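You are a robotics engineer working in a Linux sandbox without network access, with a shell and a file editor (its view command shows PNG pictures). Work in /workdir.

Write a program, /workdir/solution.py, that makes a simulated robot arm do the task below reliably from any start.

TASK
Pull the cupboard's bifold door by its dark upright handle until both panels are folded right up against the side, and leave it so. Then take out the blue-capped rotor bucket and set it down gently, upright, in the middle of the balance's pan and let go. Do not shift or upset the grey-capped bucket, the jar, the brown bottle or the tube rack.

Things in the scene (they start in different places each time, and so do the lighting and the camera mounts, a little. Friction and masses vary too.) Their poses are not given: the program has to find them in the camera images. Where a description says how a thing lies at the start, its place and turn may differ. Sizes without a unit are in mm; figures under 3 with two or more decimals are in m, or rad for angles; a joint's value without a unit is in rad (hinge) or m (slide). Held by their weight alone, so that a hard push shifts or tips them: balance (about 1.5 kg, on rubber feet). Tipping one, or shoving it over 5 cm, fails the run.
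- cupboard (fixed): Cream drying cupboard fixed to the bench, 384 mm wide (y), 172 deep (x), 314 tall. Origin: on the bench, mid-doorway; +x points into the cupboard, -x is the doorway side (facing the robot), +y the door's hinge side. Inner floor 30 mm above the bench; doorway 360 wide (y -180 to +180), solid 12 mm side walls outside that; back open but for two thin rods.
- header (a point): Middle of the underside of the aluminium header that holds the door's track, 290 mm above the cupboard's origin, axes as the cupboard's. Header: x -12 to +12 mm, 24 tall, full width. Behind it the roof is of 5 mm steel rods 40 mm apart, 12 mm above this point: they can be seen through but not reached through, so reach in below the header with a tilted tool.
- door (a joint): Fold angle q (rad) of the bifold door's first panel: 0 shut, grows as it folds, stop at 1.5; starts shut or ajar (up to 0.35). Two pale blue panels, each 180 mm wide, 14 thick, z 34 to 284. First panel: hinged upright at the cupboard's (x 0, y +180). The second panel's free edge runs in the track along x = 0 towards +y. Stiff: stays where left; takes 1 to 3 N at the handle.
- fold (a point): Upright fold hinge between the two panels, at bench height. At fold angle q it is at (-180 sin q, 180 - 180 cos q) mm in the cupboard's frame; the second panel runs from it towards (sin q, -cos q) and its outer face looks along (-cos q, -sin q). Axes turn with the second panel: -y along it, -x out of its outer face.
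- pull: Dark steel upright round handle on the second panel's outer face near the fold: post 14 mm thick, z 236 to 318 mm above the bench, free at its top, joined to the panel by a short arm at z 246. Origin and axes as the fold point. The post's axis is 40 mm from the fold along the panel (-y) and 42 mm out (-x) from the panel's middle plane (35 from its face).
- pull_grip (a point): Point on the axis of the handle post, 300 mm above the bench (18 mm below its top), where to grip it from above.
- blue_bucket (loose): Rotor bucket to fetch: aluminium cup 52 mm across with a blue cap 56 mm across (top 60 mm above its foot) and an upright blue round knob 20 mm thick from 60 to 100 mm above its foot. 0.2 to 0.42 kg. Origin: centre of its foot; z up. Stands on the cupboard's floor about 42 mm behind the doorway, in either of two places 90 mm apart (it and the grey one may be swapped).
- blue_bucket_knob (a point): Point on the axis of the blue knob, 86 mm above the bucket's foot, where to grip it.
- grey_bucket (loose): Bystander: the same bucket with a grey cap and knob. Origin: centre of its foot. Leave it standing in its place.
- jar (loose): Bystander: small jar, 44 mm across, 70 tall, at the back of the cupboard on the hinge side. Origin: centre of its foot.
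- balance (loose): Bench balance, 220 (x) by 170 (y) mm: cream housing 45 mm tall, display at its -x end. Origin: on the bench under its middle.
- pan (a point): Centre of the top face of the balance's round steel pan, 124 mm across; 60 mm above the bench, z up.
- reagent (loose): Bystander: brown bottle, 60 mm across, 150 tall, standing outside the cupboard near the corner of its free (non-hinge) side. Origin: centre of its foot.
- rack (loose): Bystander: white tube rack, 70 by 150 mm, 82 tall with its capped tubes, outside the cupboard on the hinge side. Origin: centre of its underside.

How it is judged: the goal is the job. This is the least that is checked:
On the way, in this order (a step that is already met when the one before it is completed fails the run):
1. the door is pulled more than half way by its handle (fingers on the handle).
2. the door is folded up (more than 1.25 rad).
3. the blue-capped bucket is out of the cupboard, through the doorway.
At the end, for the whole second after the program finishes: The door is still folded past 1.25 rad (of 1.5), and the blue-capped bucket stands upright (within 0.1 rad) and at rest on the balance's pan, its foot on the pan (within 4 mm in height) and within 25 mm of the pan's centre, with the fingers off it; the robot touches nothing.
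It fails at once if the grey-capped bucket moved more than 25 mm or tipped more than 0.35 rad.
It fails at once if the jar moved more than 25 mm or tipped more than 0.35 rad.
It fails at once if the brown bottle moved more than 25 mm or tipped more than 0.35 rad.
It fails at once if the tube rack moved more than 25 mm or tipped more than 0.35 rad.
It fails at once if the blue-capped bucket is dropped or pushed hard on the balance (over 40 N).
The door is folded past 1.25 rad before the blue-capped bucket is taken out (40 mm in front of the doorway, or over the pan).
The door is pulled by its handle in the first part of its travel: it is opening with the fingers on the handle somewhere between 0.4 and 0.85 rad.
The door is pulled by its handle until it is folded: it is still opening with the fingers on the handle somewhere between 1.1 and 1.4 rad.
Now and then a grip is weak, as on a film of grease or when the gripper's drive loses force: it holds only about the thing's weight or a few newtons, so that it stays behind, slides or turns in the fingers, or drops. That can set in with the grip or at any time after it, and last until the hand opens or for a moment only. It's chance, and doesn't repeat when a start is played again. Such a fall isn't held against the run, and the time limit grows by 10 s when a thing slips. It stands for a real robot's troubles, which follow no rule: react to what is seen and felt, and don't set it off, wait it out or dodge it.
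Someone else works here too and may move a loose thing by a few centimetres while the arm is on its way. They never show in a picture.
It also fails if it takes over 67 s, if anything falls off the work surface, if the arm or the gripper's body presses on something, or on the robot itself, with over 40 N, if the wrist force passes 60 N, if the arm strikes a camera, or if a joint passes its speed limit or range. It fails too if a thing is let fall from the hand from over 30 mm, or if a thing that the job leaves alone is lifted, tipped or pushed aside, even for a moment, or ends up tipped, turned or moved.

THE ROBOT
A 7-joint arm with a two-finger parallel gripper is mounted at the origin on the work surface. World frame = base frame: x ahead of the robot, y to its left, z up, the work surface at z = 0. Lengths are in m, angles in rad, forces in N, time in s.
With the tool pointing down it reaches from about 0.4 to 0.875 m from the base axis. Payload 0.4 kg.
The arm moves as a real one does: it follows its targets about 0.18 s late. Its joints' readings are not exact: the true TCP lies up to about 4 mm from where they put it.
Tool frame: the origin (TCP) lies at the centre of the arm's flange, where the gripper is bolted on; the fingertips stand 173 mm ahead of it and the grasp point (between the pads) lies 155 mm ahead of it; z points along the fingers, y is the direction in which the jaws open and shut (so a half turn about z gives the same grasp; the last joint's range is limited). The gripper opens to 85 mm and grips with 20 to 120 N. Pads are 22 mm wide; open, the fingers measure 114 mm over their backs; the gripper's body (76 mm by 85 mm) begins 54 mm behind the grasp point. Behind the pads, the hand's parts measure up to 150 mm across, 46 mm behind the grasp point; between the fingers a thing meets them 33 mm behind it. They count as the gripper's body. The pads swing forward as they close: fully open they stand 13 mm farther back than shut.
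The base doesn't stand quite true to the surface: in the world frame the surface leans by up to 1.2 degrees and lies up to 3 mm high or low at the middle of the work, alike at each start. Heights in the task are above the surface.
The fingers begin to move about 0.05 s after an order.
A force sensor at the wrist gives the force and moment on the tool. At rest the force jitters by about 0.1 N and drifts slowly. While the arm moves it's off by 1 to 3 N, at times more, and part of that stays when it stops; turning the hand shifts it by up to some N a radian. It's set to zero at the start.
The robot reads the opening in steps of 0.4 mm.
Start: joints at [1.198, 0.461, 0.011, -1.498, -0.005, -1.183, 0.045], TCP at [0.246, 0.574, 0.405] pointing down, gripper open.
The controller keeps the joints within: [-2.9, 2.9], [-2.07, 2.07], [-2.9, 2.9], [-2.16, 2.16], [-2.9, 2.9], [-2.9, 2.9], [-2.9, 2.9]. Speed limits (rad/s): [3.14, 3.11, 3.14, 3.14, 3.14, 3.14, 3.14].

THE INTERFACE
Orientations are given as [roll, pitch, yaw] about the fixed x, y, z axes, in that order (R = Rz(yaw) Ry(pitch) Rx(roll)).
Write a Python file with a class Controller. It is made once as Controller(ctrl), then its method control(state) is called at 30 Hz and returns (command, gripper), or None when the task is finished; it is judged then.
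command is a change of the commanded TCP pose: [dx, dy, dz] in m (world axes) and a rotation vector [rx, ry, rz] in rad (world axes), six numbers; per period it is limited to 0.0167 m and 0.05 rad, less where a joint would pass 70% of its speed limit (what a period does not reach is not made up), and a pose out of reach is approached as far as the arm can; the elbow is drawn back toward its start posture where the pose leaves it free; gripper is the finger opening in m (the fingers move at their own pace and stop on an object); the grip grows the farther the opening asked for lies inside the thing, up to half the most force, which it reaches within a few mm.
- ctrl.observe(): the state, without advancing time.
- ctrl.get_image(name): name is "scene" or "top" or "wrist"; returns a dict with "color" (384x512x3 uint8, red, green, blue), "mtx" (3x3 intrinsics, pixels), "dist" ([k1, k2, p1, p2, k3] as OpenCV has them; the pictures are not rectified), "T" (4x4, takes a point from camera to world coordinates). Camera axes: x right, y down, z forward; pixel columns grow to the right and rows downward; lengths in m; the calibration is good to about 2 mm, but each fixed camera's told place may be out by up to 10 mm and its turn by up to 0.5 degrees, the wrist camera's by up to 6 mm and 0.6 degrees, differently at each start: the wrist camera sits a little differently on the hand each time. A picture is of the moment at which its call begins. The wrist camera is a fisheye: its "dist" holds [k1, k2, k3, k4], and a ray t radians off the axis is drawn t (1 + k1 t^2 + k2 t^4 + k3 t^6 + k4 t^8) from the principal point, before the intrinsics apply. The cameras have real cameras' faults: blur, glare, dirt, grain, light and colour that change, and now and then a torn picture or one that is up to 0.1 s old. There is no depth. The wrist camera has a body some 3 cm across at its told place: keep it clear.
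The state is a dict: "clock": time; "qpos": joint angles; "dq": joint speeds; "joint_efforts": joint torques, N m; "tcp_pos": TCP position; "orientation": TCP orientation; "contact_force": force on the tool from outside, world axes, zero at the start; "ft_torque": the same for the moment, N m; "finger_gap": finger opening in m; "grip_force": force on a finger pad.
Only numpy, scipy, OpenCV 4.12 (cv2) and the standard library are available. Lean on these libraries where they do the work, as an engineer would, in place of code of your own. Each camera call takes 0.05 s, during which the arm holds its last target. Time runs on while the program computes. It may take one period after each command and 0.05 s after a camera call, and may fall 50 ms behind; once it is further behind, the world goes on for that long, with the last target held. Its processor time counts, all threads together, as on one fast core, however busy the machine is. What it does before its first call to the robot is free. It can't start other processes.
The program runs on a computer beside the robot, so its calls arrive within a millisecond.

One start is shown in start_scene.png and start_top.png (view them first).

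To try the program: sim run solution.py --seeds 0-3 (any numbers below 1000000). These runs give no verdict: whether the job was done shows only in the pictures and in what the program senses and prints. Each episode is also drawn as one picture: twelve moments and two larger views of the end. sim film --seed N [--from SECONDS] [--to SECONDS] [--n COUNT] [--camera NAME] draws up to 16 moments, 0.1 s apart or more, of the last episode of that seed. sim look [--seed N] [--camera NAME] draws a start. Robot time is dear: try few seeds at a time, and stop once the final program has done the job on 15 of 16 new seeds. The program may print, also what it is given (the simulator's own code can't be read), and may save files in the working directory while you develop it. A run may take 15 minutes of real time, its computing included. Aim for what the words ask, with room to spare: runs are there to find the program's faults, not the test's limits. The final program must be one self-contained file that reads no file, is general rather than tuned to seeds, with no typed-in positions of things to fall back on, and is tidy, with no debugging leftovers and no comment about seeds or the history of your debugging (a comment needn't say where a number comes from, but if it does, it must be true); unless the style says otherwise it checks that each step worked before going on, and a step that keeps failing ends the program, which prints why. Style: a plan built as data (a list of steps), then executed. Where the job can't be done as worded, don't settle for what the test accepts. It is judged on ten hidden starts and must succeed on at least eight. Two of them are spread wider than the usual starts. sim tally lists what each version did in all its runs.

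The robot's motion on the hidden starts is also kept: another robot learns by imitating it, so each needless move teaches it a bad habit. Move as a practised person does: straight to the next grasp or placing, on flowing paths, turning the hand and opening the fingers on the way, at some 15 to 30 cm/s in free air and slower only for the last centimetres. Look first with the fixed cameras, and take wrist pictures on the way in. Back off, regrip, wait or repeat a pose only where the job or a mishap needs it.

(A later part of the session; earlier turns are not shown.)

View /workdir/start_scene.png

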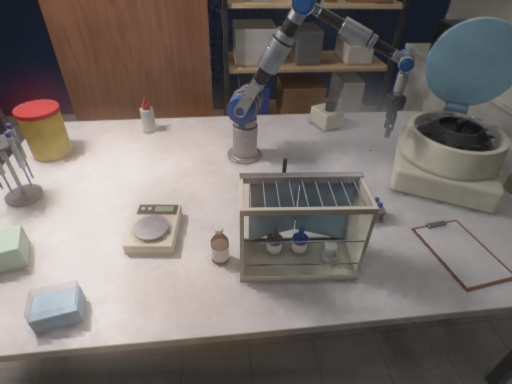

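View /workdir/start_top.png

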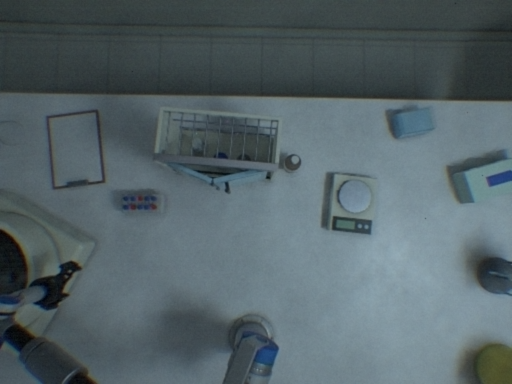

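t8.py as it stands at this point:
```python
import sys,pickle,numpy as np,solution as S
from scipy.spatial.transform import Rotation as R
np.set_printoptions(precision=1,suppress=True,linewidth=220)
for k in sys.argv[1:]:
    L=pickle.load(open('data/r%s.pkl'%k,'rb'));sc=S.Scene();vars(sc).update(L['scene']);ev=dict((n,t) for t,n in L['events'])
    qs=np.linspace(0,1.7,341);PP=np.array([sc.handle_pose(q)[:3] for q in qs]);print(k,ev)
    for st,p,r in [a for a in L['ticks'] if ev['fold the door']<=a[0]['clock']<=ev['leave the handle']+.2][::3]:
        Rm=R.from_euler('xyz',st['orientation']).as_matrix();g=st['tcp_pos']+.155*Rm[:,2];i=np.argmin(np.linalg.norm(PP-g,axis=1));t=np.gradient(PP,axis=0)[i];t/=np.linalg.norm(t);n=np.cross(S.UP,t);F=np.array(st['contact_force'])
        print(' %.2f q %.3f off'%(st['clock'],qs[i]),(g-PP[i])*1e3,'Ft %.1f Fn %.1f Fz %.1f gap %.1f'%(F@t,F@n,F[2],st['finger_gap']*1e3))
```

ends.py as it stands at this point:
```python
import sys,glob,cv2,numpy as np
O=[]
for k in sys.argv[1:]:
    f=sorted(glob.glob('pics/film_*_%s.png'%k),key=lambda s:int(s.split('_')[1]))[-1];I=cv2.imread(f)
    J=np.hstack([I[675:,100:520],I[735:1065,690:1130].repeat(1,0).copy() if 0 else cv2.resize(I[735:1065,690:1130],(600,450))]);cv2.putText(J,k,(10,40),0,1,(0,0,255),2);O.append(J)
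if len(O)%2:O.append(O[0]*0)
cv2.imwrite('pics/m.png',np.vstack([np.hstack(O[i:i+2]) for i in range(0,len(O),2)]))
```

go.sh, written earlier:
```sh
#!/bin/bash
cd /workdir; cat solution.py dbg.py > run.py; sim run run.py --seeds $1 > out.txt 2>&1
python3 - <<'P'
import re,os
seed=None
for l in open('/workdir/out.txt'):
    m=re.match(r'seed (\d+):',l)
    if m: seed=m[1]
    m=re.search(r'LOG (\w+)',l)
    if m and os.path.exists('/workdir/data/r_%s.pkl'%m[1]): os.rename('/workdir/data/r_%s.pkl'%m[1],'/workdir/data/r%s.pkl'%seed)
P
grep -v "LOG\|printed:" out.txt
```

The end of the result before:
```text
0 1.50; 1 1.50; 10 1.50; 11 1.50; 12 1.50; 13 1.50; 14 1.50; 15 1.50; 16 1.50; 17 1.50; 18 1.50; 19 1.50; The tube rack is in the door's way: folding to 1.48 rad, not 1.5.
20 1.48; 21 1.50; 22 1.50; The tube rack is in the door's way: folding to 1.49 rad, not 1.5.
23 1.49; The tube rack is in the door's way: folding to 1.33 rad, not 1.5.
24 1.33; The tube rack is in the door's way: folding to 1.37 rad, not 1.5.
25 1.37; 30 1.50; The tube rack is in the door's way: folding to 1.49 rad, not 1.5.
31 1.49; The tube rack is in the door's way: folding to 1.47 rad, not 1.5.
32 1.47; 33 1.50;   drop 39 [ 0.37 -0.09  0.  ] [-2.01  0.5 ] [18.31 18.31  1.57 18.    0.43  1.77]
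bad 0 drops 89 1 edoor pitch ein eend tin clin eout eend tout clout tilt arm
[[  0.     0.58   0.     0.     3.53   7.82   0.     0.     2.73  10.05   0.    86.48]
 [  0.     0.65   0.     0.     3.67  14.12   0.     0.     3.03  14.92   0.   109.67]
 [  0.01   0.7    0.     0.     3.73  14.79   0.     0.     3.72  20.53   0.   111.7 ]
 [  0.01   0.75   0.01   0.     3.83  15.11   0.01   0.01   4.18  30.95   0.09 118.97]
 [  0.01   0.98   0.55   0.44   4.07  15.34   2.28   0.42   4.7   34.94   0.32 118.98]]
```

```bash
cd /workdir && sim run solution.py --seeds 103 | grep -v "drawn\|printed:"; sim tally | tail -1; ./go.sh 24; sim tally | tail -2; python3 summ.py 24; python3 t8.py 24 | tail -5; python3 ends.py 103 24
```

View /workdir/pics/m.png

```text
seed 103: ran (17.81 s, 0.57 s of it while the program computed)
  peaks (forces smoothed over 0.04 s; joint_speed as a share of its limit): {'wrist_N': 21.47, 'joint_speed': 0.42}; upsets: ['balance was moved 18 mm at 13.7 s']
    The tube rack is in the door's way: folding to 1.44 rad, not 1.5.
    The bucket stands 4 mm from the middle of the pan.
1 run
version 11, solution.py as it stands: 1 runs, on seeds 103; peak wrist force 22 N, highest fall 0 mm, largest shift of a thing to be left alone 0 mm
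seed 24: ran (17.67 s, 0.45 s of it while the program computed)
  peaks (forces smoothed over 0.04 s; joint_speed as a share of its limit): {'wrist_N': 18.63, 'joint_speed': 0.39}; upsets: ['balance was moved 35 mm at 12.8 s']
    The tube rack is in the door's way: folding to 1.37 rad, not 1.5.
    The bucket stands 3 mm from the middle of the pan.
    0.0 survey the bench | 0.0 grip the handle | 3.8 fold the door | 5.5 leave the handle | 5.7 grip the knob | 10.1 carry the bucket | 14.5 set the bucket down | 15.4 let go
seed 24 drawn, picture: /workdir/pics/film_44_24.png
1 run
version 11, solution.py as it stands: 1 runs, on seeds 103; peak wrist force 22 N, highest fall 0 mm, largest shift of a thing to be left alone 0 mm
version 12, run.py: 1 runs, on seeds 24; peak wrist force 19 N, highest fall 0 mm, largest shift of a thing to be left alone 0 mm
24 [557.2 149.    1.8  -0.6] griph F5 e10|foldd F21 e6|leaveh F19 e3|gripk F4 e14 cl12@0|carryb F8 e12 cl18@3 tilt0.03 z98|setd F5 e5|letg F3 e2 q7 1.70 off3 q 0.51 0.33
 5.35 q 1.295 off [-0.6 -0.2  0.7] Ft 0.1 Fn -3.6 Fz -11.6 gap 12.5
 5.45 q 1.330 off [-0.6  0.3  0.7] Ft 1.3 Fn -3.2 Fz -14.7 gap 12.5
 5.55 q 1.350 off [-0.7  0.1  0.8] Ft 0.3 Fn -4.0 Fz -17.6 gap 12.5
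 5.65 q 1.355 off [-1.   0.5  1.9] Ft 0.2 Fn 1.2 Fz 0.5 gap 18.4
 5.75 q 1.365 off [0.1 0.4 3.9] Ft -0.2 Fn 0.3 Fz 0.5 gap 33.5
```

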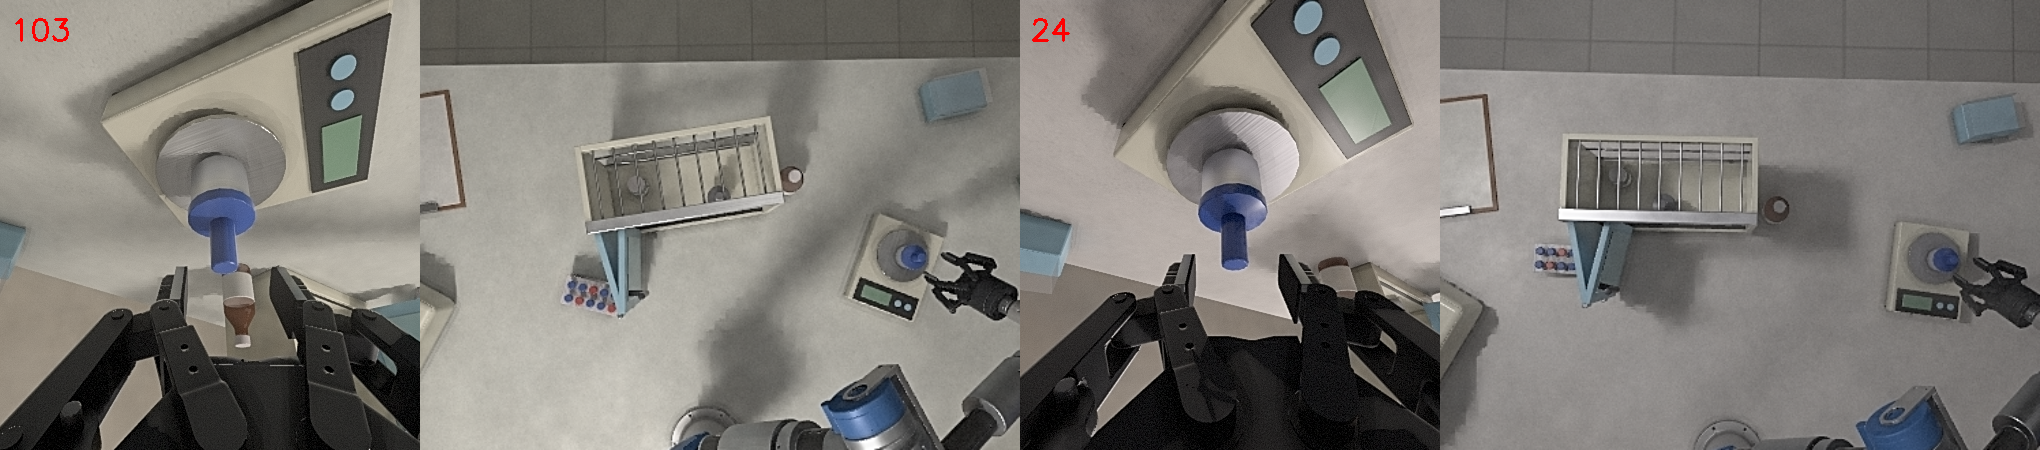

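```bash
cd /workdir && python3 - <<'E'
import pickle,numpy as np,solution as S
for k in '0 11 18 30 31 32 33 i32 24'.split():
    L=pickle.load(open('data/r%s.pkl'%k,'rb'));ev=dict((n,t) for t,n in L['events']);sc=L['scene']
    p=lambda t:[a[1] for a in L['ticks'] if a[0]['clock']>=t-.01][0]
    a,b=p(ev['set the bucket down']),p(ev['let go']);fz=[f[7][2] for f in L['fits'] if f[2]=='balance_model' and f[1]<ev['let go']][-1]
    print(k,'cup',sc['cupboard'][:3].round(3),'pan',b[:2].round(2),'lowered %.1f'%((a[2]-b[2])*1e3),'touch z-146 %.1f fit z %.1f'%((b[2]-.146)*1e3,fz*1e3))
E
```

```text
0 cup [0.537 0.097 0.001] pan [ 0.42 -0.39] lowered 13.9 touch z-146 -1.4 fit z 0.5
11 cup [ 0.488  0.162 -0.001] pan [ 0.42 -0.33] lowered 12.3 touch z-146 -6.0 fit z 1.7
18 cup [0.583 0.177 0.   ] pan [ 0.55 -0.26] lowered 13.3 touch z-146 -3.6 fit z 2.0
30 cup [0.591 0.01  0.001] pan [ 0.42 -0.44] lowered 8.4 touch z-146 -4.1 fit z 1.3
31 cup [ 0.6   -0.088  0.   ] pan [ 0.41 -0.35] lowered 8.4 touch z-146 -3.6 fit z 1.4
32 cup [0.487 0.174 0.007] pan [ 0.45 -0.28] lowered 3.0 touch z-146 6.4 fit z 5.6
33 cup [ 0.555  0.024 -0.   ] pan [ 0.56 -0.38] lowered 11.4 touch z-146 -4.9 fit z 3.0
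i32 cup [0.485 0.176 0.008] pan [ 0.45 -0.26] lowered 2.0 touch z-146 5.5 fit z 9.5
24 cup [0.557 0.149 0.002] pan [ 0.49 -0.49] lowered 12.0 touch z-146 -6.5 fit z 2.0
```

```bash
cd /workdir && sed -n '1,36p;/^class Job/,$p' solution.py
```

```text
"""Fold the cupboard's door by its handle, then move the blue-capped bucket onto the balance.

The fixed cameras give a first estimate of everything; the wrist camera refines each target on
the way in. The job itself is the list PLAN at the end of the file. Units: m, rad, N, s.
"""
from collections import Counter, deque, namedtuple
from itertools import cycle

import cv2
import numpy as np
from scipy.interpolate import BSpline
from scipy.ndimage import gaussian_filter1d, maximum_filter1d
from scipy.optimize import least_squares
from scipy.spatial.transform import Rotation
from scipy.stats import qmc

cv2.setNumThreads(1)

UP = np.array([0.0, 0.0, 1.0])
PERIOD = 1 / 30
GRASP = 0.155                                # flange to grasp point
WRIST = GRASP + 0.125                        # wrist centre to grasp point
DOOR_STOP, LEAST_FOLD = 1.5, 1.33            # the door is folded less only where the rack is in its way
RACK_DOUBT = 0.004                           # allowance for error in the rack's place
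POST_GRIP, KNOB_GRIP = 0.302, 0.086          # grip heights above the bench and the bucket's foot
POST, KNOB = 0.014, 0.020                    # thicknesses
POST_OPENING, KNOB_OPENING = 0.042, 0.050
CAP = 0.060                                  # top of the cap above the bucket's foot
FLOOR, PAN = 0.030, 0.060                    # heights above the bench
HOVER = 0.004                                # from this height the bucket is lowered by feel
ACCELERATION, JOINT_SPEED = 0.8, 1.7
FIXED_CAMERAS = ("top", "scene")


class StepFailed(Exception):
    pass
class Job:
    """The steps. Each is a generator of commands that raises StepFailed if its check fails."""

    def __init__(self, robot):
        self.robot, self.scene = robot, Scene()
        self.pan_bias = {}                   # per fixed camera: its error about the balance
        self.handle_seen = False
        self.folded = None                   # the angle to fold the door to
        self.load = None

    # ---- looking

    def trust(self, cupboard):
        """Adopt a better cupboard pose, and correct the fixed cameras and their findings with it."""
        scene, offset = self.scene, cupboard[:3] - self.scene.cupboard[:3]
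        for name in FIXED_CAMERAS:
            self.robot.eye_shift[name] += offset
        scene.cupboard, scene.bucket, scene.bottle = cupboard, scene.bucket + offset, scene.bottle + offset
        scene.balance = scene.balance + np.r_[offset, 0]

    def locate_bottle(self, pictures):
        feet = self.scene.world(patch([0.02, -0.28, 0], 0.11, 0.055))
        foot, amount = find_colour(pictures, "brown", BOTTLE_POINTS, feet)
        if amount > 0.02:
            self.scene.bottle = foot

    def sight_balance(self, name, pic):
        """The balance's pose as this picture shows it, or None."""
        bias = self.pan_bias.get(name, 0.0)
        guess = np.r_[self.scene.balance[:2], self.scene.cupboard[2], self.scene.balance[3]] + bias
        x, quality = fit(pic, balance_model, "any", guess, [0.05, 0.05, 0, 0.15],
                         [0.03, 0.03, 0.001 if name == "wrist" else 1e-5, 0.1])
        return x - bias if quality > (0.3 if name == "wrist" else 0.45) else None

    def sight_bucket(self, pic, guess):
        """The foot of the standing bucket as this wrist picture shows it, or None."""
        foot = self.scene.under(guess)
        x, quality = fit(pic, bucket_model, "blue", foot, [0.05, 0.05, 0.003], [0.03, 0.03, 0.001])
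        return x if quality > 0.45 else None

    def sight_load(self, pic, load, guess):
        """The held bucket's cap and turn (see held_model) about the grasp point, or None."""
        axes, place = self.robot.mount
        upright = tool_axes(np.array([0, 0, 0, 0, load.pitch]))
        pic.R, pic.eye = upright @ axes, upright @ (place + self.robot.eye_shift["wrist"] - GRASP * UP)
        reach, sd = np.array([0.006, 0.003, 0.015, 0.15]), [0.002, 0.001, 0.01, 0.1]
        fits = [fit(pic, held_model, "blue", guess, reach, sd)]
        if (np.abs(fits[0][0] - guess) > 0.3 * reach).any():       # a slip, or the cap's inner rim
            fits.append(fit(pic, held_model, "blue", guess, 0.15 * reach, sd))
        x, quality = max(fits, key=lambda result: result[1])
        return x if quality > 0.25 else None

    def survey(self):
        """Place the wrist camera by the fingers, and find the things with the fixed cameras."""
        robot, scene = self.robot, self.scene
        yield robot.command(robot.pose)
        robot.eye_shift = {name: np.zeros(3) for name in robot.eye_shift}
        pictures, wrist = [robot.look(name) for name in FIXED_CAMERAS], robot.look("wrist")

        def pads(shift, eye):
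            edges = PADS @ robot.axes.T
            edges[:, 0] += robot.state["tcp_pos"] - robot.axes @ shift
            return edges

        robot.mount = robot.axes.T @ wrist.R, (wrist.eye - robot.state["tcp_pos"]) @ robot.axes
        robot.eye_shift["wrist"], quality = fit(wrist, pads, "dark", [0] * 3, [0.01] * 3, [0.004] * 3)
        if quality < 0.5:
            raise StepFailed("the wrist camera does not show the fingers clearly")

        guess, score = search(*pictures, ROOF, ((0.3, 1.0), (-0.45, 0.6)), np.arange(-0.55, 0.56, 0.05))
        fits = [fit(p, cupboard_model, "any", guess, [r, r, 0, 0.04], [0.02, 0.02, 1e-5, 0.05])
                for p, r in zip(pictures, (0.012, 0.03))]
        if score < 0.7 or min(quality for _, quality in fits) < 0.25:
            raise StepFailed("the cupboard is not to be seen")
        scene.cupboard = 0.65 * fits[0][0] + 0.35 * fits[1][0]
        for name, pic, (pose, _) in zip(FIXED_CAMERAS, pictures, fits):
            robot.eye_shift[name] = scene.cupboard[:3] - pose[:3]
            pic.eye += robot.eye_shift[name]
        scene.door = find_door(pictures, scene.cupboard, np.arange(0, 0.5, 0.02))

        scene.balance, score = search(*pictures, BALANCE, ((0.1, 0.9), (-0.8, 0.05)), np.arange(-0.8, 0.81, 0.1))
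        self.pan_bias = {}
        above, aside = (self.sight_balance(name, pic) for name, pic in zip(FIXED_CAMERAS, pictures))
        if score < 0.7 or above is None:
            raise StepFailed("the balance is not to be seen")
        scene.balance, self.pan_bias = above, {"scene": 0.0 if aside is None else aside - above}
        scene.bucket, amount = find_colour(pictures[1:], "blue", CAP_POINTS,
                                           scene.world(patch([0.05, 0, FLOOR], 0.045, 0.155)))
        if amount < 0.05:
            raise StepFailed("the blue-capped bucket is not to be seen")
        self.locate_bottle(pictures)
        if scene.bottle is None:
            raise StepFailed("the brown bottle is not to be seen")

        rack, score = find_rack(pictures[0], scene)
        if score < 0.55:
            raise StepFailed("the tube rack is not to be seen")
        if widest_fold(rack, -RACK_DOUBT) < LEAST_FOLD:
            raise StepFailed("the door cannot be folded without pushing the tube rack aside")
        self.folded = max(widest_fold(rack, RACK_DOUBT), LEAST_FOLD)
        if self.folded < DOOR_STOP:
            print(f"The tube rack is in the door's way: folding to {self.folded:.2f} rad, not {DOOR_STOP}.")

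    # ---- the door

    def grip_handle(self):
        robot, scene = self.robot, self.scene
        path, track = robot.path(path_to_handle(scene, robot.pose)), Track(memory=5)
        guess, doubt = np.r_[scene.cupboard, scene.door], 0.25 if self.handle_seen else 1.0
        reach = np.r_[doubt * np.array([0.018, 0.018, 0.005, 0.02]), 0.08]
        while path.left > 0:
            if path.left < 0.25:
                robot.opening = POST_OPENING
            post = path.poses[-1, :3]
            header = scene.world(np.array([0.0, scene.local(post)[1], 0.314]))
            if (robot.look_due() and path.left > 0.008 and robot.in_view(post, 0.3)
                    and (self.handle_seen or robot.in_view(header, 0.3))):
                x, quality = fit(robot.look("wrist"), door_model, "any", guess, reach, 0.3 * reach)
                if quality > 0.3:
                    x = track.add(x)
                    self.trust(x[:4])
                    scene.door = x[4]
                    path.aim(scene.handle_pose(scene.door))
            if path.left < 0.025 and not track.count:
                raise StepFailed("the wrist camera does not show the handle")
            yield robot.step_along(path)
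        self.handle_seen = True
        yield from robot.grip(POST)

    def fold_door(self):
        """Lead the handle along its arc, giving way wherever the door's linkage resists."""
        robot, scene = self.robot, self.scene
        angles = np.linspace(scene.door, self.folded, 41)
        poses = np.array([scene.handle_pose(q) for q in angles])
        path = robot.path(poses + robot.pose - poses[0], top=0.19, last=0.05)
        yielded, settled = np.zeros(3), 0
        while settled < 6:
            if not robot.holds(POST):
                raise StepFailed("the handle slipped out of the fingers")
            scene.door = angles[np.argmin(np.linalg.norm(path.poses[:, :3] - robot.grasp_point, axis=1))]
            settled += path.left <= 0
            yielded += robot.give_way(0.0, 9)
            yield robot.command(shifted(path.advance(robot.elapsed()), yielded), correct=False)
        if scene.door < self.folded - 0.07:
            raise StepFailed("the door does not fold all the way")

    def leave_handle(self):
        yield from self.robot.release(POST_OPENING)

    def find_handle_again(self):
        robot, scene = self.robot, self.scene
        yield from robot.release(POST_OPENING)
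        clear = robot.pose.copy()
        clear[2] = scene.cupboard[2] + POST_GRIP + 0.065
        yield from robot.follow(curve([robot.pose, clear]), last=0.08)
        yield from robot.settle()
        pictures = [robot.look(name) for name in ("wrist", *FIXED_CAMERAS)]
        scene.door = find_door(pictures, scene.cupboard, np.arange(0, min(scene.door + 0.15, DOOR_STOP), 0.02))

    # ---- the bucket

    def grip_knob(self):
        """Reach in with a tilted tool, steering by the wrist camera, and plan anew if the bucket has moved."""
        robot, scene = self.robot, self.scene
        from_door = robot.pose[4] < 0.1
        heading = scene.cupboard[3] - np.pi if from_door or scene.in_cupboard(scene.bucket) else robot.pose[3]
        lead = [robot.pose, shifted(robot.pose, 0.05 * UP)] if from_door else [robot.pose]
        path = robot.path(path_to_knob(scene, lead, knob_pose(scene, heading)))
        track, planned_for = Track(scene.bucket), scene.bucket
        while path.left > 0:
            if robot.pose[4] > 0.1:
                robot.opening = KNOB_OPENING
            if robot.look_due() and 0.008 < path.left < 0.35 and robot.in_view(scene.bucket + 0.07 * UP, 0.35):
                x = self.sight_bucket(robot.look("wrist"), scene.bucket)
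                if x is not None:
                    scene.bucket = track.add(x)
                    path.wary = np.linalg.norm(x - scene.bucket) > 0.012
                    if np.linalg.norm(scene.bucket - planned_for) > 0.018 and not path.wary:
                        lead = [robot.pose, path.pose_at(path.at + min(0.15 * path.speed, 0.2 * path.left))]
                        path = robot.path(path_to_knob(scene, lead, knob_pose(scene, heading)), speed=path.speed)
                        planned_for = scene.bucket
                    path.aim(np.r_[scene.bucket + KNOB_GRIP * UP, path.poses[-1, 3:]])
            if path.left < 0.02 and not track.count:
                raise StepFailed("the wrist camera does not show the bucket standing")
            yield robot.step_along(path)
        self.load = Load((scene.bucket[2] - robot.pose[2]) * UP, robot.pose[4])
        yield from robot.grip(KNOB, meanwhile=self.look_ahead)

    def look_ahead(self):
        """See whether bottle or balance have been moved since the survey."""
        pictures = [self.robot.look(name) for name in FIXED_CAMERAS]
        self.locate_bottle(pictures)
        balance = self.sight_balance("top", pictures[0])
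        if balance is not None:
            self.scene.balance = balance

    def carry(self):
        """Take the bucket to just over the pan, watching the balance and the bucket's seat in the fingers."""
        robot, scene, seated, origin = self.robot, self.scene, self.load, self.scene.bucket
        seat = self.sight_load(robot.look("wrist"), seated, np.r_[seated.foot + CAP * UP, 0.0])
        if seat is None:
            raise StepFailed("the wrist camera does not show the bucket in the fingers")
        path = robot.path(path_to_pan(scene, robot.pose, seated), first=0.045, top=0.26, last=0.02)
        slip, alternate = np.zeros(4), cycle((True, False))
        pan_track, slip_track = Track(scene.balance, scene.balance), Track(slip, slip)
        while path.left > 0 and not (path.left < 0.03 and robot.touching(6)):
            lifting = np.linalg.norm(robot.grasp_point[:2] - origin[:2]) < 0.025
            scene.bucket = origin if lifting else scene.under(robot.pose)
            if not robot.holds(KNOB):
                raise StepFailed("the bucket slipped out of the fingers")
            if robot.look_due() and path.left > 0.006:
                near, fixed = robot.in_view(scene.pan, 0.3), "top" if path.left > 0.3 else "scene"
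                name = "wrist" if near or lifting or next(alternate) else fixed
                pic = robot.look(name)
                balance = self.sight_balance(name, pic) if near or name == fixed else None
                if balance is not None:
                    scene.balance = pan_track.add(balance)
                    path.wary = np.linalg.norm(balance[:2] - scene.balance[:2]) > 0.02
                held = self.sight_load(pic, seated, seat + slip) if name == "wrist" else None
                if held is not None:
                    steady = slip_track.add(held - seat)
                    slip = held - seat if lifting else steady
                    self.load = seated.slipped(slip[:3], slip[3])
                if lifting and slip[2] < -0.006:
                    raise StepFailed("the bucket stays behind")
                if slip[2] < -0.014 and path.left > 0.15 and scene.has_room(self.load, robot.pose):
                    raise StepFailed("the bucket slides in the fingers")
                path.aim(self.load.pose_over(scene.pan, path.poses[-1, 3]))
            yield robot.step_along(path)

    def set_down(self):
        robot, scene = self.robot, self.scene
        scene.bucket = scene.under(robot.pose)
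        while not robot.touching(2.5):
            if not robot.holds(KNOB):
                raise StepFailed("the bucket slipped out of the fingers")
            if robot.pose[2] < scene.bucket[2] + KNOB_GRIP - 0.02:
                raise StepFailed("the bucket met nothing")
            yield robot.command(shifted(robot.pose, -0.015 * PERIOD * UP), correct=False)

    def let_go(self):
        robot, scene = self.robot, self.scene
        scene.bucket = robot.grasp_point + rot_z(robot.pose[3]) @ self.load.foot
        yield from robot.release(KNOB_OPENING)
        yield from robot.follow(curve([robot.pose, behind(robot.pose, 0.06)]), last=0.08)
        for _ in range(3):
            yield from robot.settle()
            pic = robot.look("wrist")
            foot, balance = self.sight_bucket(pic, scene.bucket), self.sight_balance("wrist", pic)
            if foot is not None:
                scene.bucket, scene.balance = foot, scene.balance if balance is None else balance
                offset = np.linalg.norm(foot[:2] - scene.balance[:2])
                if offset < 0.016:
                    print(f"The bucket stands {1000 * offset:.0f} mm from the middle of the pan.")
                    return
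        raise StepFailed("the bucket does not stand in the middle of the pan")

    def find_bucket_again(self):
        """Set the bucket down if it is still held, open, and look for it around its last known place."""
        robot, scene = self.robot, self.scene
        if robot.holds(KNOB):
            down = self.load.pose_over(scene.bucket, robot.pose[3])
            path = robot.path(curve([robot.pose, down]), last=0.02, speed=0.08)
            while path.left > 0 and robot.holds(KNOB) and not robot.touching(6):
                yield robot.step_along(path)
            if robot.holds(KNOB):
                yield from self.set_down()
        yield from robot.release(KNOB_OPENING)
        yield from robot.follow(curve([robot.pose, behind(robot.pose, 0.04)]), last=0.08)
        yield from robot.settle()
        feet = patch(scene.bucket, 0.15, 0.15)
        feet[:, 2] = scene.ground(feet)
        pictures = [robot.look(name) for name in ("wrist", *FIXED_CAMERAS)]
        foot, amount = find_colour(pictures, "blue", CAP_POINTS, feet)
        if amount < 0.04:
            raise StepFailed("the bucket is not to be seen")
        scene.bucket = foot


# When a step fails, its remedy is carried out and the plan is taken up again at the step `resume`.
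Step = namedtuple("Step", "name action remedy resume")
PLAN = [
    Step("survey the bench", Job.survey, None, "survey the bench"),
    Step("grip the handle", Job.grip_handle, Job.find_handle_again, "grip the handle"),
    Step("fold the door", Job.fold_door, Job.find_handle_again, "grip the handle"),
    Step("leave the handle", Job.leave_handle, None, "leave the handle"),
    Step("grip the knob", Job.grip_knob, Job.find_bucket_again, "grip the knob"),
    Step("carry the bucket", Job.carry, Job.find_bucket_again, "grip the knob"),
    Step("set the bucket down", Job.set_down, Job.find_bucket_again, "grip the knob"),
    Step("let go", Job.let_go, Job.find_bucket_again, "grip the knob"),
]
TRIES = 4


class Controller:
    def __init__(self, ctrl):
        self.robot = Robot(ctrl)
        self.job = Job(self.robot)
        self.commands = self.execute()

    def control(self, state):
        self.robot.sense(state)
        return next(self.commands, None)

    def execute(self):
        names, failures = [step.name for step in PLAN], Counter()
        index, remedy = 0, None
        while index < len(PLAN):
            step = PLAN[index]
            try:
                if remedy:
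                    yield from remedy(self.job)
                yield from step.action(self.job)
                index, remedy = index + 1, None
            except StepFailed as reason:
                failures[step.name] += 1
                if failures[step.name] == TRIES:
                    print(f"Stopped: could not {step.name} in {TRIES} tries: {reason}.")
                    return
                print(f"Could not {step.name}: {reason}. Trying again.")
                index, remedy = names.index(step.resume), step.remedy
```

```bash
cd /workdir && md5sum solution.py; sim run solution.py --seeds 200-203 | grep -v "drawn\|printed:"; sim tally | grep stands; python3 ends.py 200 201 202 203
```

View /workdir/pics/m.png

```text
0c57a89f6786aa73ddbc8e53d7f68c1c  solution.py
seed 200: ran (17.17 s, 0.34 s of it while the program computed)
  peaks (forces smoothed over 0.04 s; joint_speed as a share of its limit): {'wrist_N': 21.93, 'joint_speed': 0.37}
    The tube rack is in the door's way: folding to 1.33 rad, not 1.5.
    The bucket stands 3 mm from the middle of the pan.
seed 201: ran (17.35 s, 0.38 s of it while the program computed)
  peaks (forces smoothed over 0.04 s; joint_speed as a share of its limit): {'wrist_N': 20.25, 'joint_speed': 0.41}
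    The bucket stands 0 mm from the middle of the pan.
seed 202: ran (17.45 s, 0.35 s of it while the program computed)
  peaks (forces smoothed over 0.04 s; joint_speed as a share of its limit): {'wrist_N': 19.17, 'joint_speed': 0.42}
    The bucket stands 1 mm from the middle of the pan.
seed 203: ran (17.73 s, 0.35 s of it while the program computed)
  peaks (forces smoothed over 0.04 s; joint_speed as a share of its limit): {'wrist_N': 18.25, 'joint_speed': 0.4}; upsets: ['balance was moved 23 mm at 14.2 s']
    The bucket stands 1 mm from the middle of the pan.
4 run
version 11, solution.py as it stands: 5 runs, on seeds 103,200-203; peak wrist force 22 N, highest fall 0 mm, largest shift of a thing to be left alone 0 mm
```

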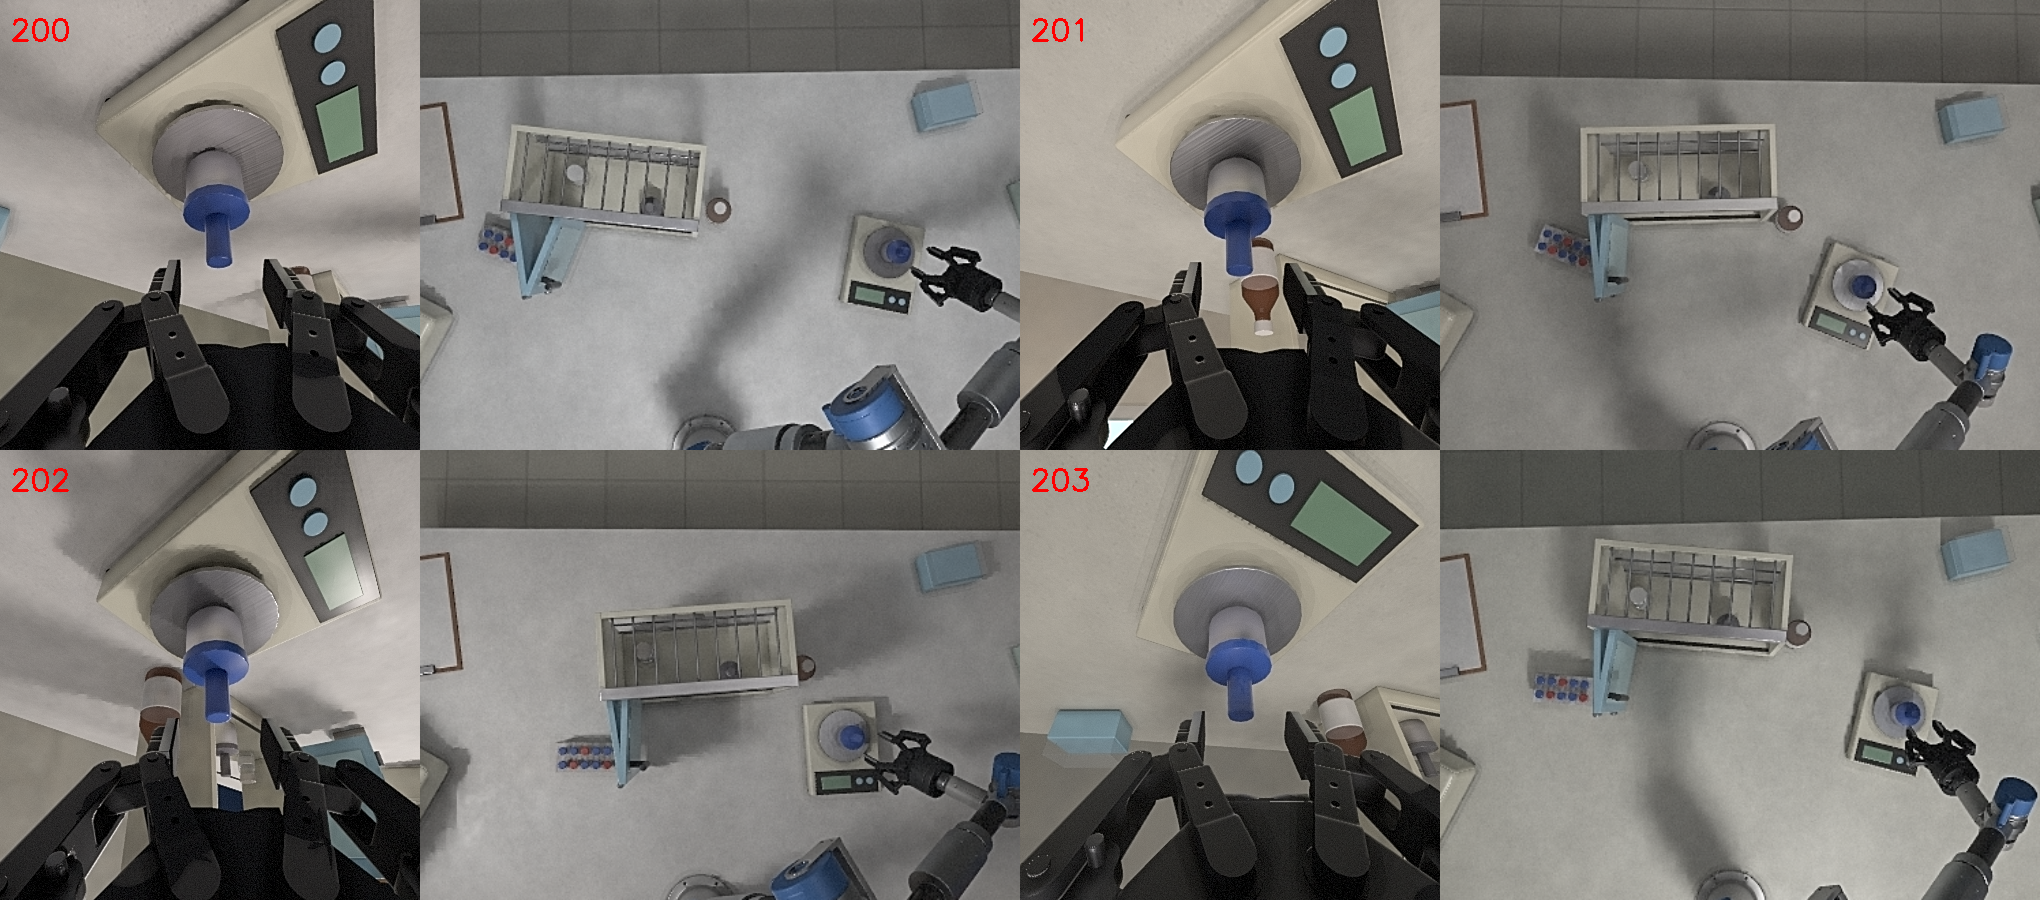

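```bash
cd /workdir && sim run solution.py --seeds 204-207 | grep -v "drawn\|printed:"; sim tally | grep stands; python3 ends.py 204 205 206 207
```

View /workdir/pics/m.png

```text
seed 204: ran (17.43 s, 0.42 s of it while the program computed)
  peaks (forces smoothed over 0.04 s; joint_speed as a share of its limit): {'wrist_N': 17.85, 'joint_speed': 0.4}
    The bucket stands 1 mm from the middle of the pan.
seed 205: ran (18.52 s, 0.43 s of it while the program computed)
  peaks (forces smoothed over 0.04 s; joint_speed as a share of its limit): {'wrist_N': 18.33, 'joint_speed': 0.4}; upsets: ['balance was moved 21 mm at 14.1 s']
    The bucket stands 3 mm from the middle of the pan.
seed 206: ran (17.42 s, 0.38 s of it while the program computed)
  peaks (forces smoothed over 0.04 s; joint_speed as a share of its limit): {'wrist_N': 19.87, 'joint_speed': 0.42}; upsets: ['balance was moved 22 mm at 13.5 s']
    The bucket stands 2 mm from the middle of the pan.
seed 207: ran (18.28 s, 0.72 s of it while the program computed)
  peaks (forces smoothed over 0.04 s; joint_speed as a share of its limit): {'wrist_N': 17.87, 'joint_speed': 0.4}; upsets: ['balance was moved 16 mm at 13.6 s']
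    The tube rack is in the door's way: folding to 1.35 rad, not 1.5.
    The bucket stands 3 mm from the middle of the pan.
4 run
version 11, solution.py as it stands: 9 runs, on seeds 103,200-207; peak wrist force 22 N, highest fall 0 mm, largest shift of a thing to be left alone 0 mm
```

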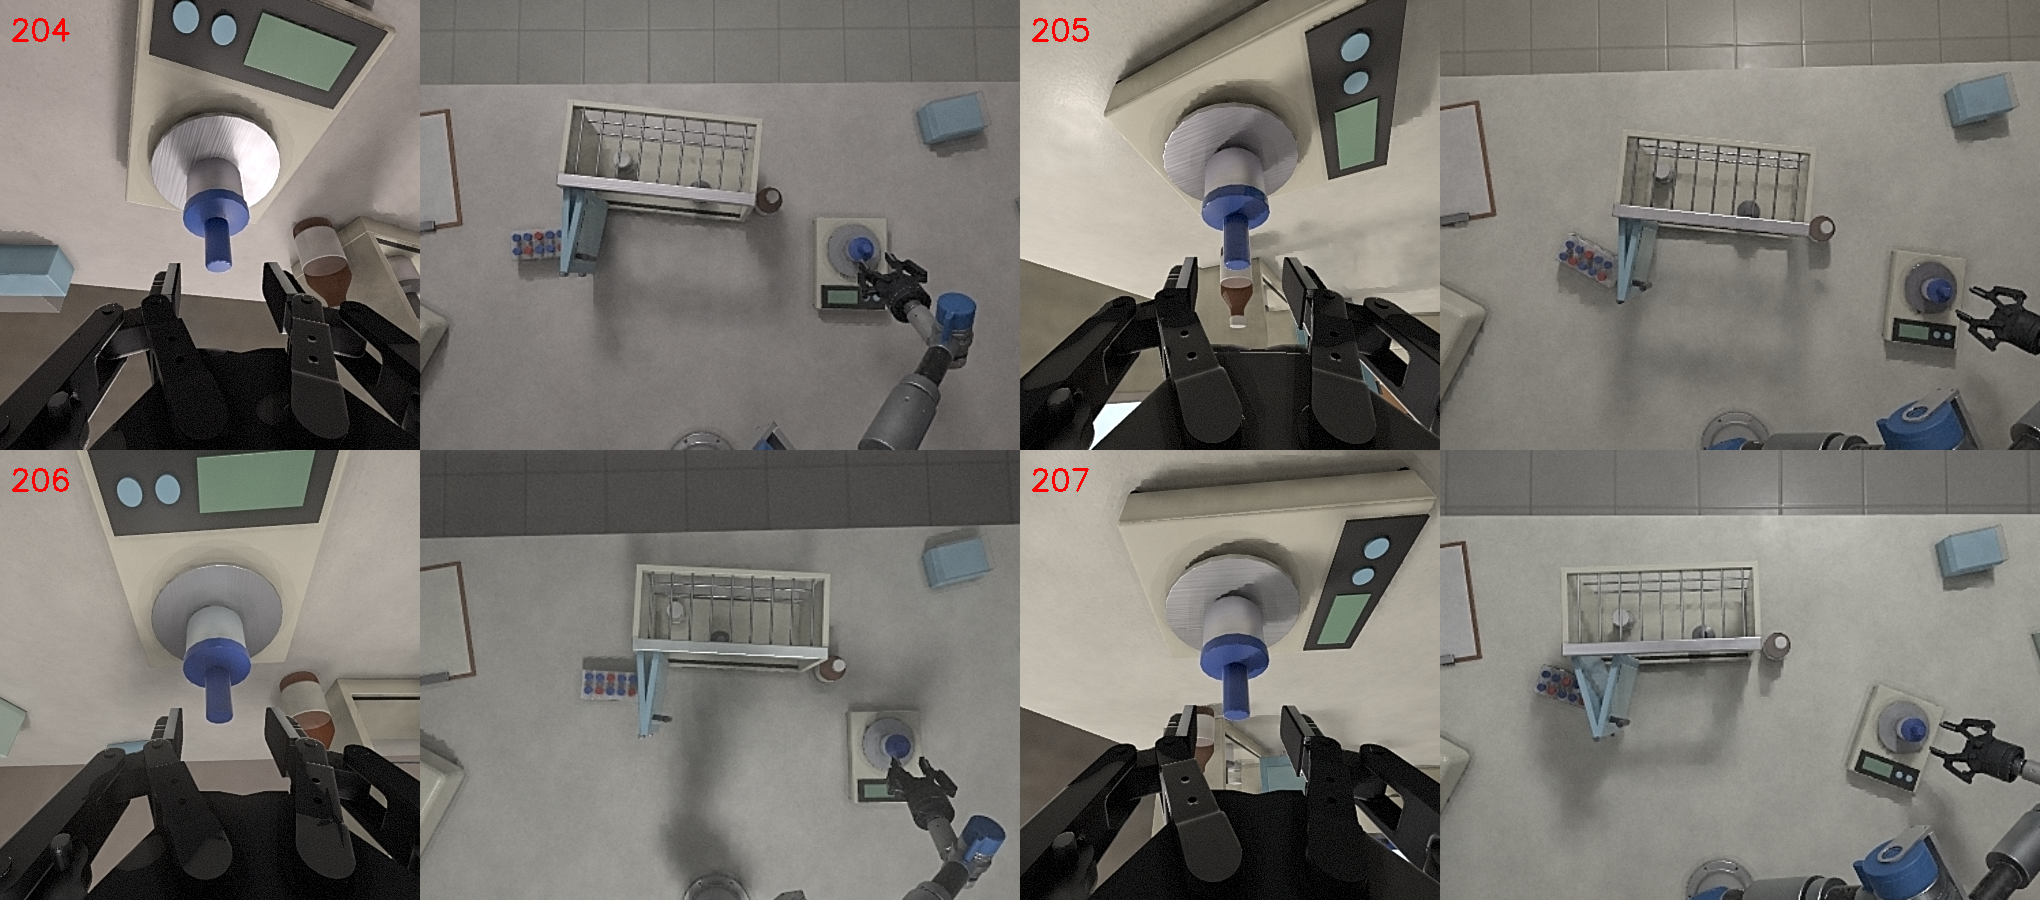

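```bash
cd /workdir && sim run solution.py --seeds 208-211 | grep -v "drawn\|printed:"; sim tally | grep stands; python3 ends.py 208 209 210 211
```

View /workdir/pics/m.png

```text
seed 208: ran (17.24 s, 0.34 s of it while the program computed)
  peaks (forces smoothed over 0.04 s; joint_speed as a share of its limit): {'wrist_N': 22.04, 'joint_speed': 0.41}
    The tube rack is in the door's way: folding to 1.40 rad, not 1.5.
    The bucket stands 2 mm from the middle of the pan.
seed 209: ran (17.53 s, 0.4 s of it while the program computed)
  peaks (forces smoothed over 0.04 s; joint_speed as a share of its limit): {'wrist_N': 18.79, 'joint_speed': 0.39}
    The bucket stands 2 mm from the middle of the pan.
seed 210: ran (17.89 s, 0.29 s of it while the program computed)
  peaks (forces smoothed over 0.04 s; joint_speed as a share of its limit): {'wrist_N': 15.63, 'joint_speed': 0.42}; upsets: ['balance was moved 23 mm at 13.6 s']
    The bucket stands 2 mm from the middle of the pan.
seed 211: ran (16.32 s, 0.48 s of it while the program computed)
  peaks (forces smoothed over 0.04 s; joint_speed as a share of its limit): {'wrist_N': 17.83, 'joint_speed': 0.42}; upsets: ['balance was moved 22 mm at 12.6 s']
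    The tube rack is in the door's way: folding to 1.36 rad, not 1.5.
    The bucket stands 2 mm from the middle of the pan.
4 run
version 11, solution.py as it stands: 13 runs, on seeds 103,200-211; peak wrist force 22 N, highest fall 0 mm, largest shift of a thing to be left alone 0 mm
```

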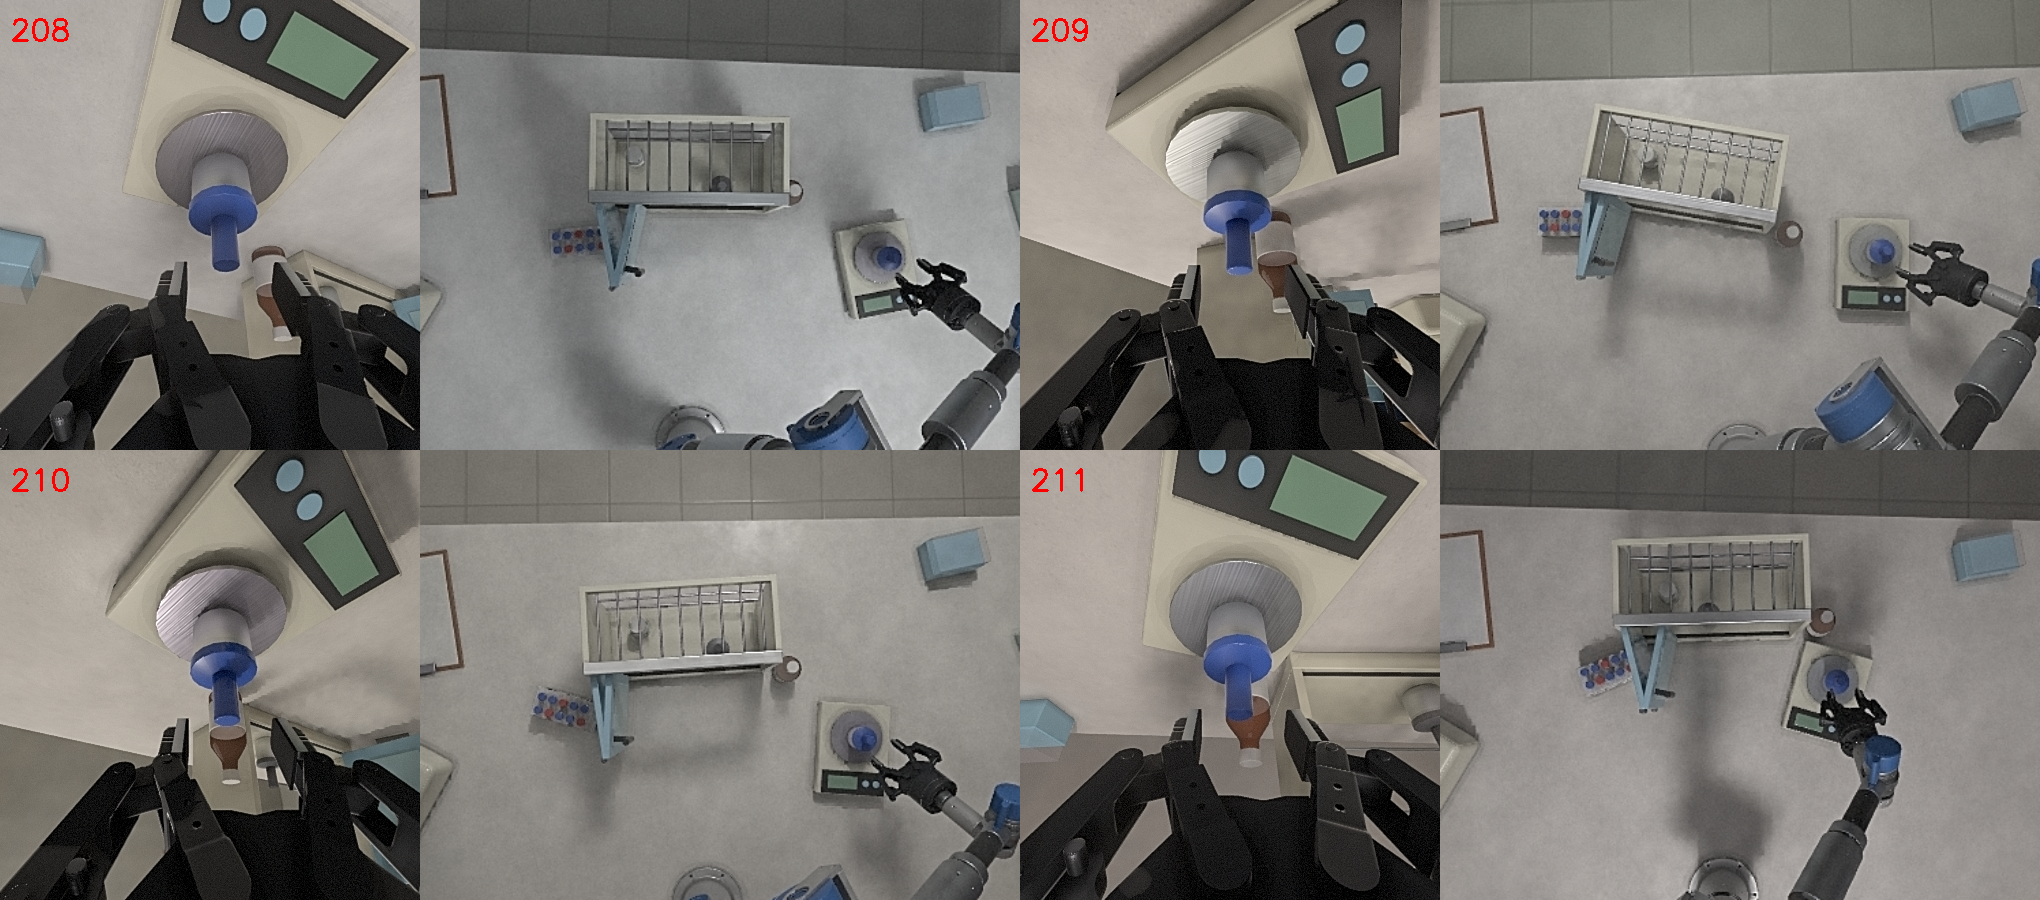

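```bash
cd /workdir && sim run solution.py --seeds 212-215 | grep -v "drawn\|printed:"; sim tally; md5sum solution.py; python3 ends.py 212 213 214 215
```

View /workdir/pics/m.png

```text
seed 212: ran (17.11 s, 0.38 s of it while the program computed)
  peaks (forces smoothed over 0.04 s; joint_speed as a share of its limit): {'wrist_N': 19.88, 'joint_speed': 0.42}
    The tube rack is in the door's way: folding to 1.43 rad, not 1.5.
    The bucket stands 1 mm from the middle of the pan.
seed 213: ran (17.75 s, 0.5 s of it while the program computed)
  peaks (forces smoothed over 0.04 s; joint_speed as a share of its limit): {'wrist_N': 18.92, 'joint_speed': 0.4}
    The bucket stands 0 mm from the middle of the pan.
seed 214: ran (17.73 s, 0.77 s of it while the program computed)
  peaks (forces smoothed over 0.04 s; joint_speed as a share of its limit): {'wrist_N': 29.35, 'joint_speed': 0.43}; upsets: ['balance was moved 24 mm at 13.7 s']
    The bucket stands 3 mm from the middle of the pan.
seed 215: ran (16.92 s, 0.38 s of it while the program computed)
  peaks (forces smoothed over 0.04 s; joint_speed as a share of its limit): {'wrist_N': 21.53, 'joint_speed': 0.42}; upsets: ['balance was moved 25 mm at 12.6 s']
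    The bucket stands 3 mm from the middle of the pan.
4 run
version 1, probe.py: 2 runs, on seeds 0-1; peak wrist force 0 N, highest fall 0 mm, largest shift of a thing to be left alone 0 mm
version 2, probe.py: 16 runs, on seeds 10-25; peak wrist force 0 N, highest fall 0 mm, largest shift of a thing to be left alone 0 mm
version 3, explore.py: 1 runs, on seeds 0; peak wrist force 1 N, highest fall 0 mm, largest shift of a thing to be left alone 0 mm
version 4, explore.py: 1 runs, on seeds 12; peak wrist force 1 N, highest fall 0 mm, largest shift of a thing to be left alone 0 mm
version 5, run.py: 1 runs, on seeds 12; peak wrist force 27 N, highest fall 0 mm, largest shift of a thing to be left alone 0 mm
version 6, run.py: 3 runs, on seeds 0,11,18; peak wrist force 22 N, highest fall 0 mm, largest shift of a thing to be left alone 0 mm
version 7, run.py: 4 runs, on seeds 30-33; peak wrist force 22 N, highest fall 0 mm, largest shift of a thing to be left alone 0 mm
version 8, inject.py: 1 runs, on seeds 31; peak wrist force 22 N, highest fall 0 mm, largest shift of a thing to be left alone 0 mm
version 9, inject.py: 1 runs, on seeds 32; peak wrist force 22 N, highest fall 0 mm, largest shift of a thing to be left alone 0 mm
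version 10, solution.py: 12 runs, on seeds 100-111; peak wrist force 22 N, highest fall 0 mm, largest shift of a thing to be left alone 3 mm
version 11, solution.py as it stands: 17 runs, on seeds 103,200-215; peak wrist force 29 N, highest fall 0 mm, largest shift of a thing to be left alone 0 mm
version 12, run.py: 1 runs, on seeds 24; peak wrist force 19 N, highest fall 0 mm, largest shift of a thing to be left alone 0 mm
0c57a89f6786aa73ddbc8e53d7f68c1c  solution.py
```

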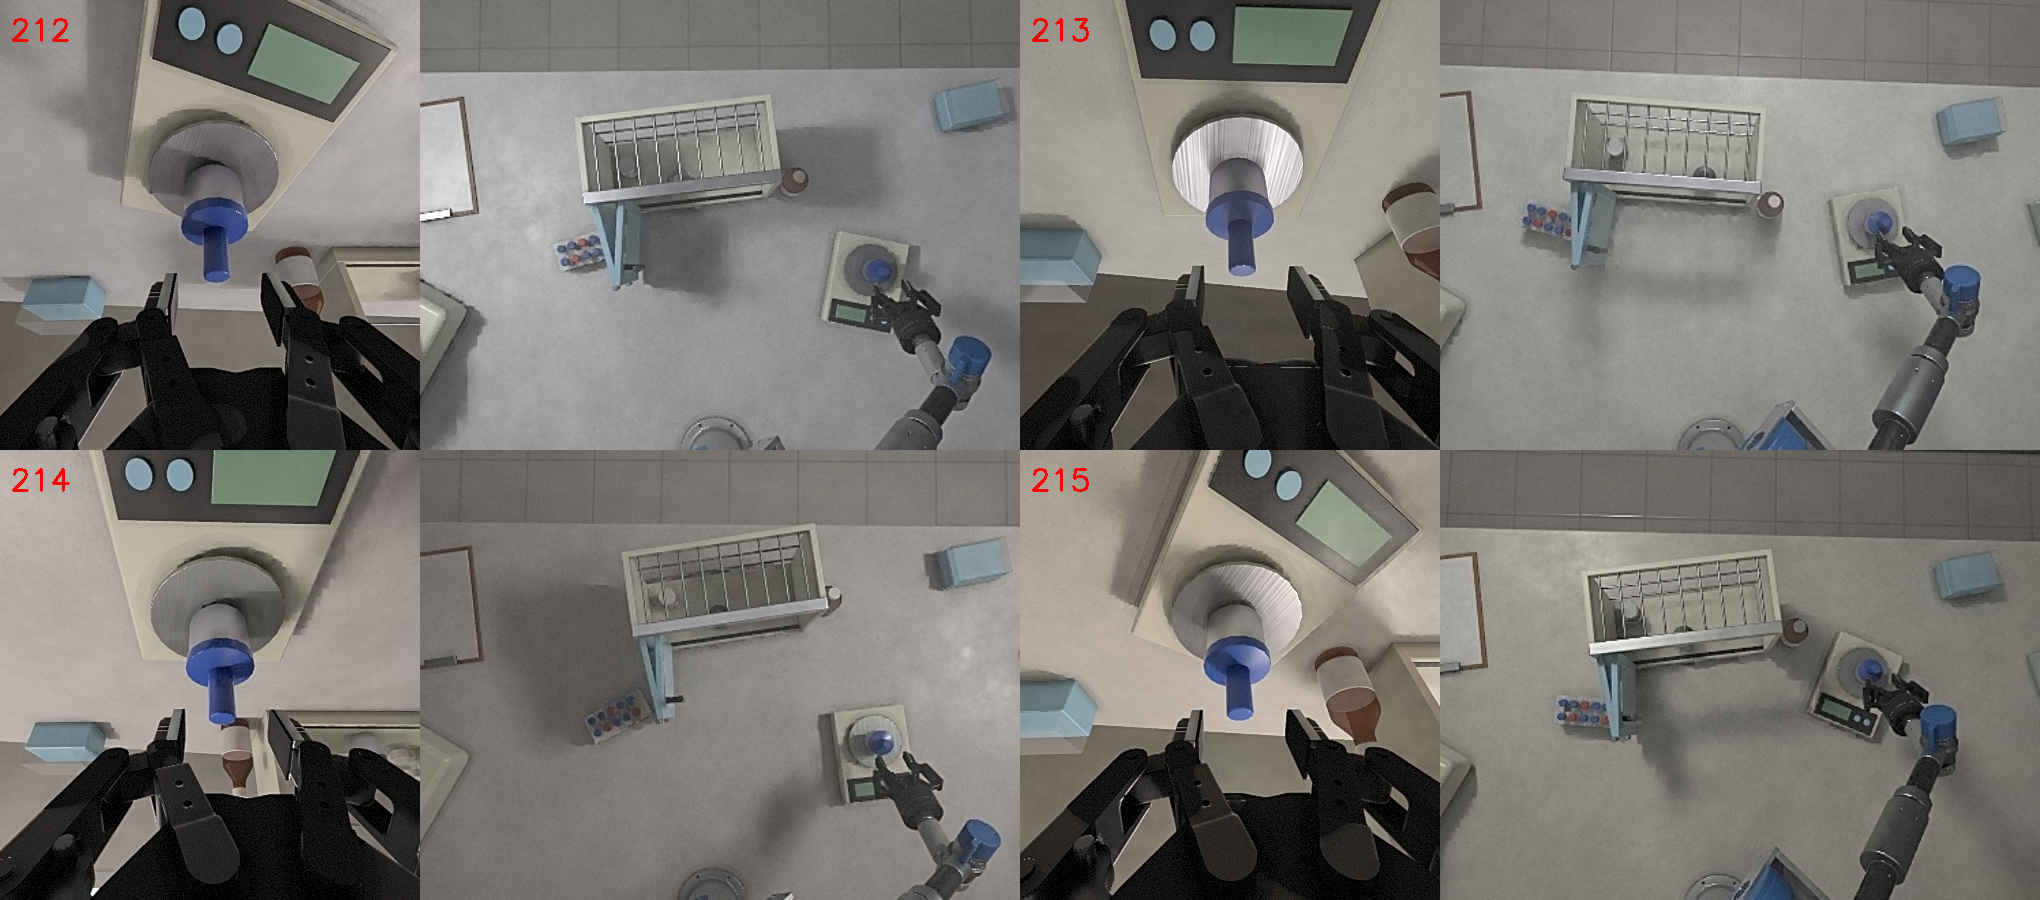

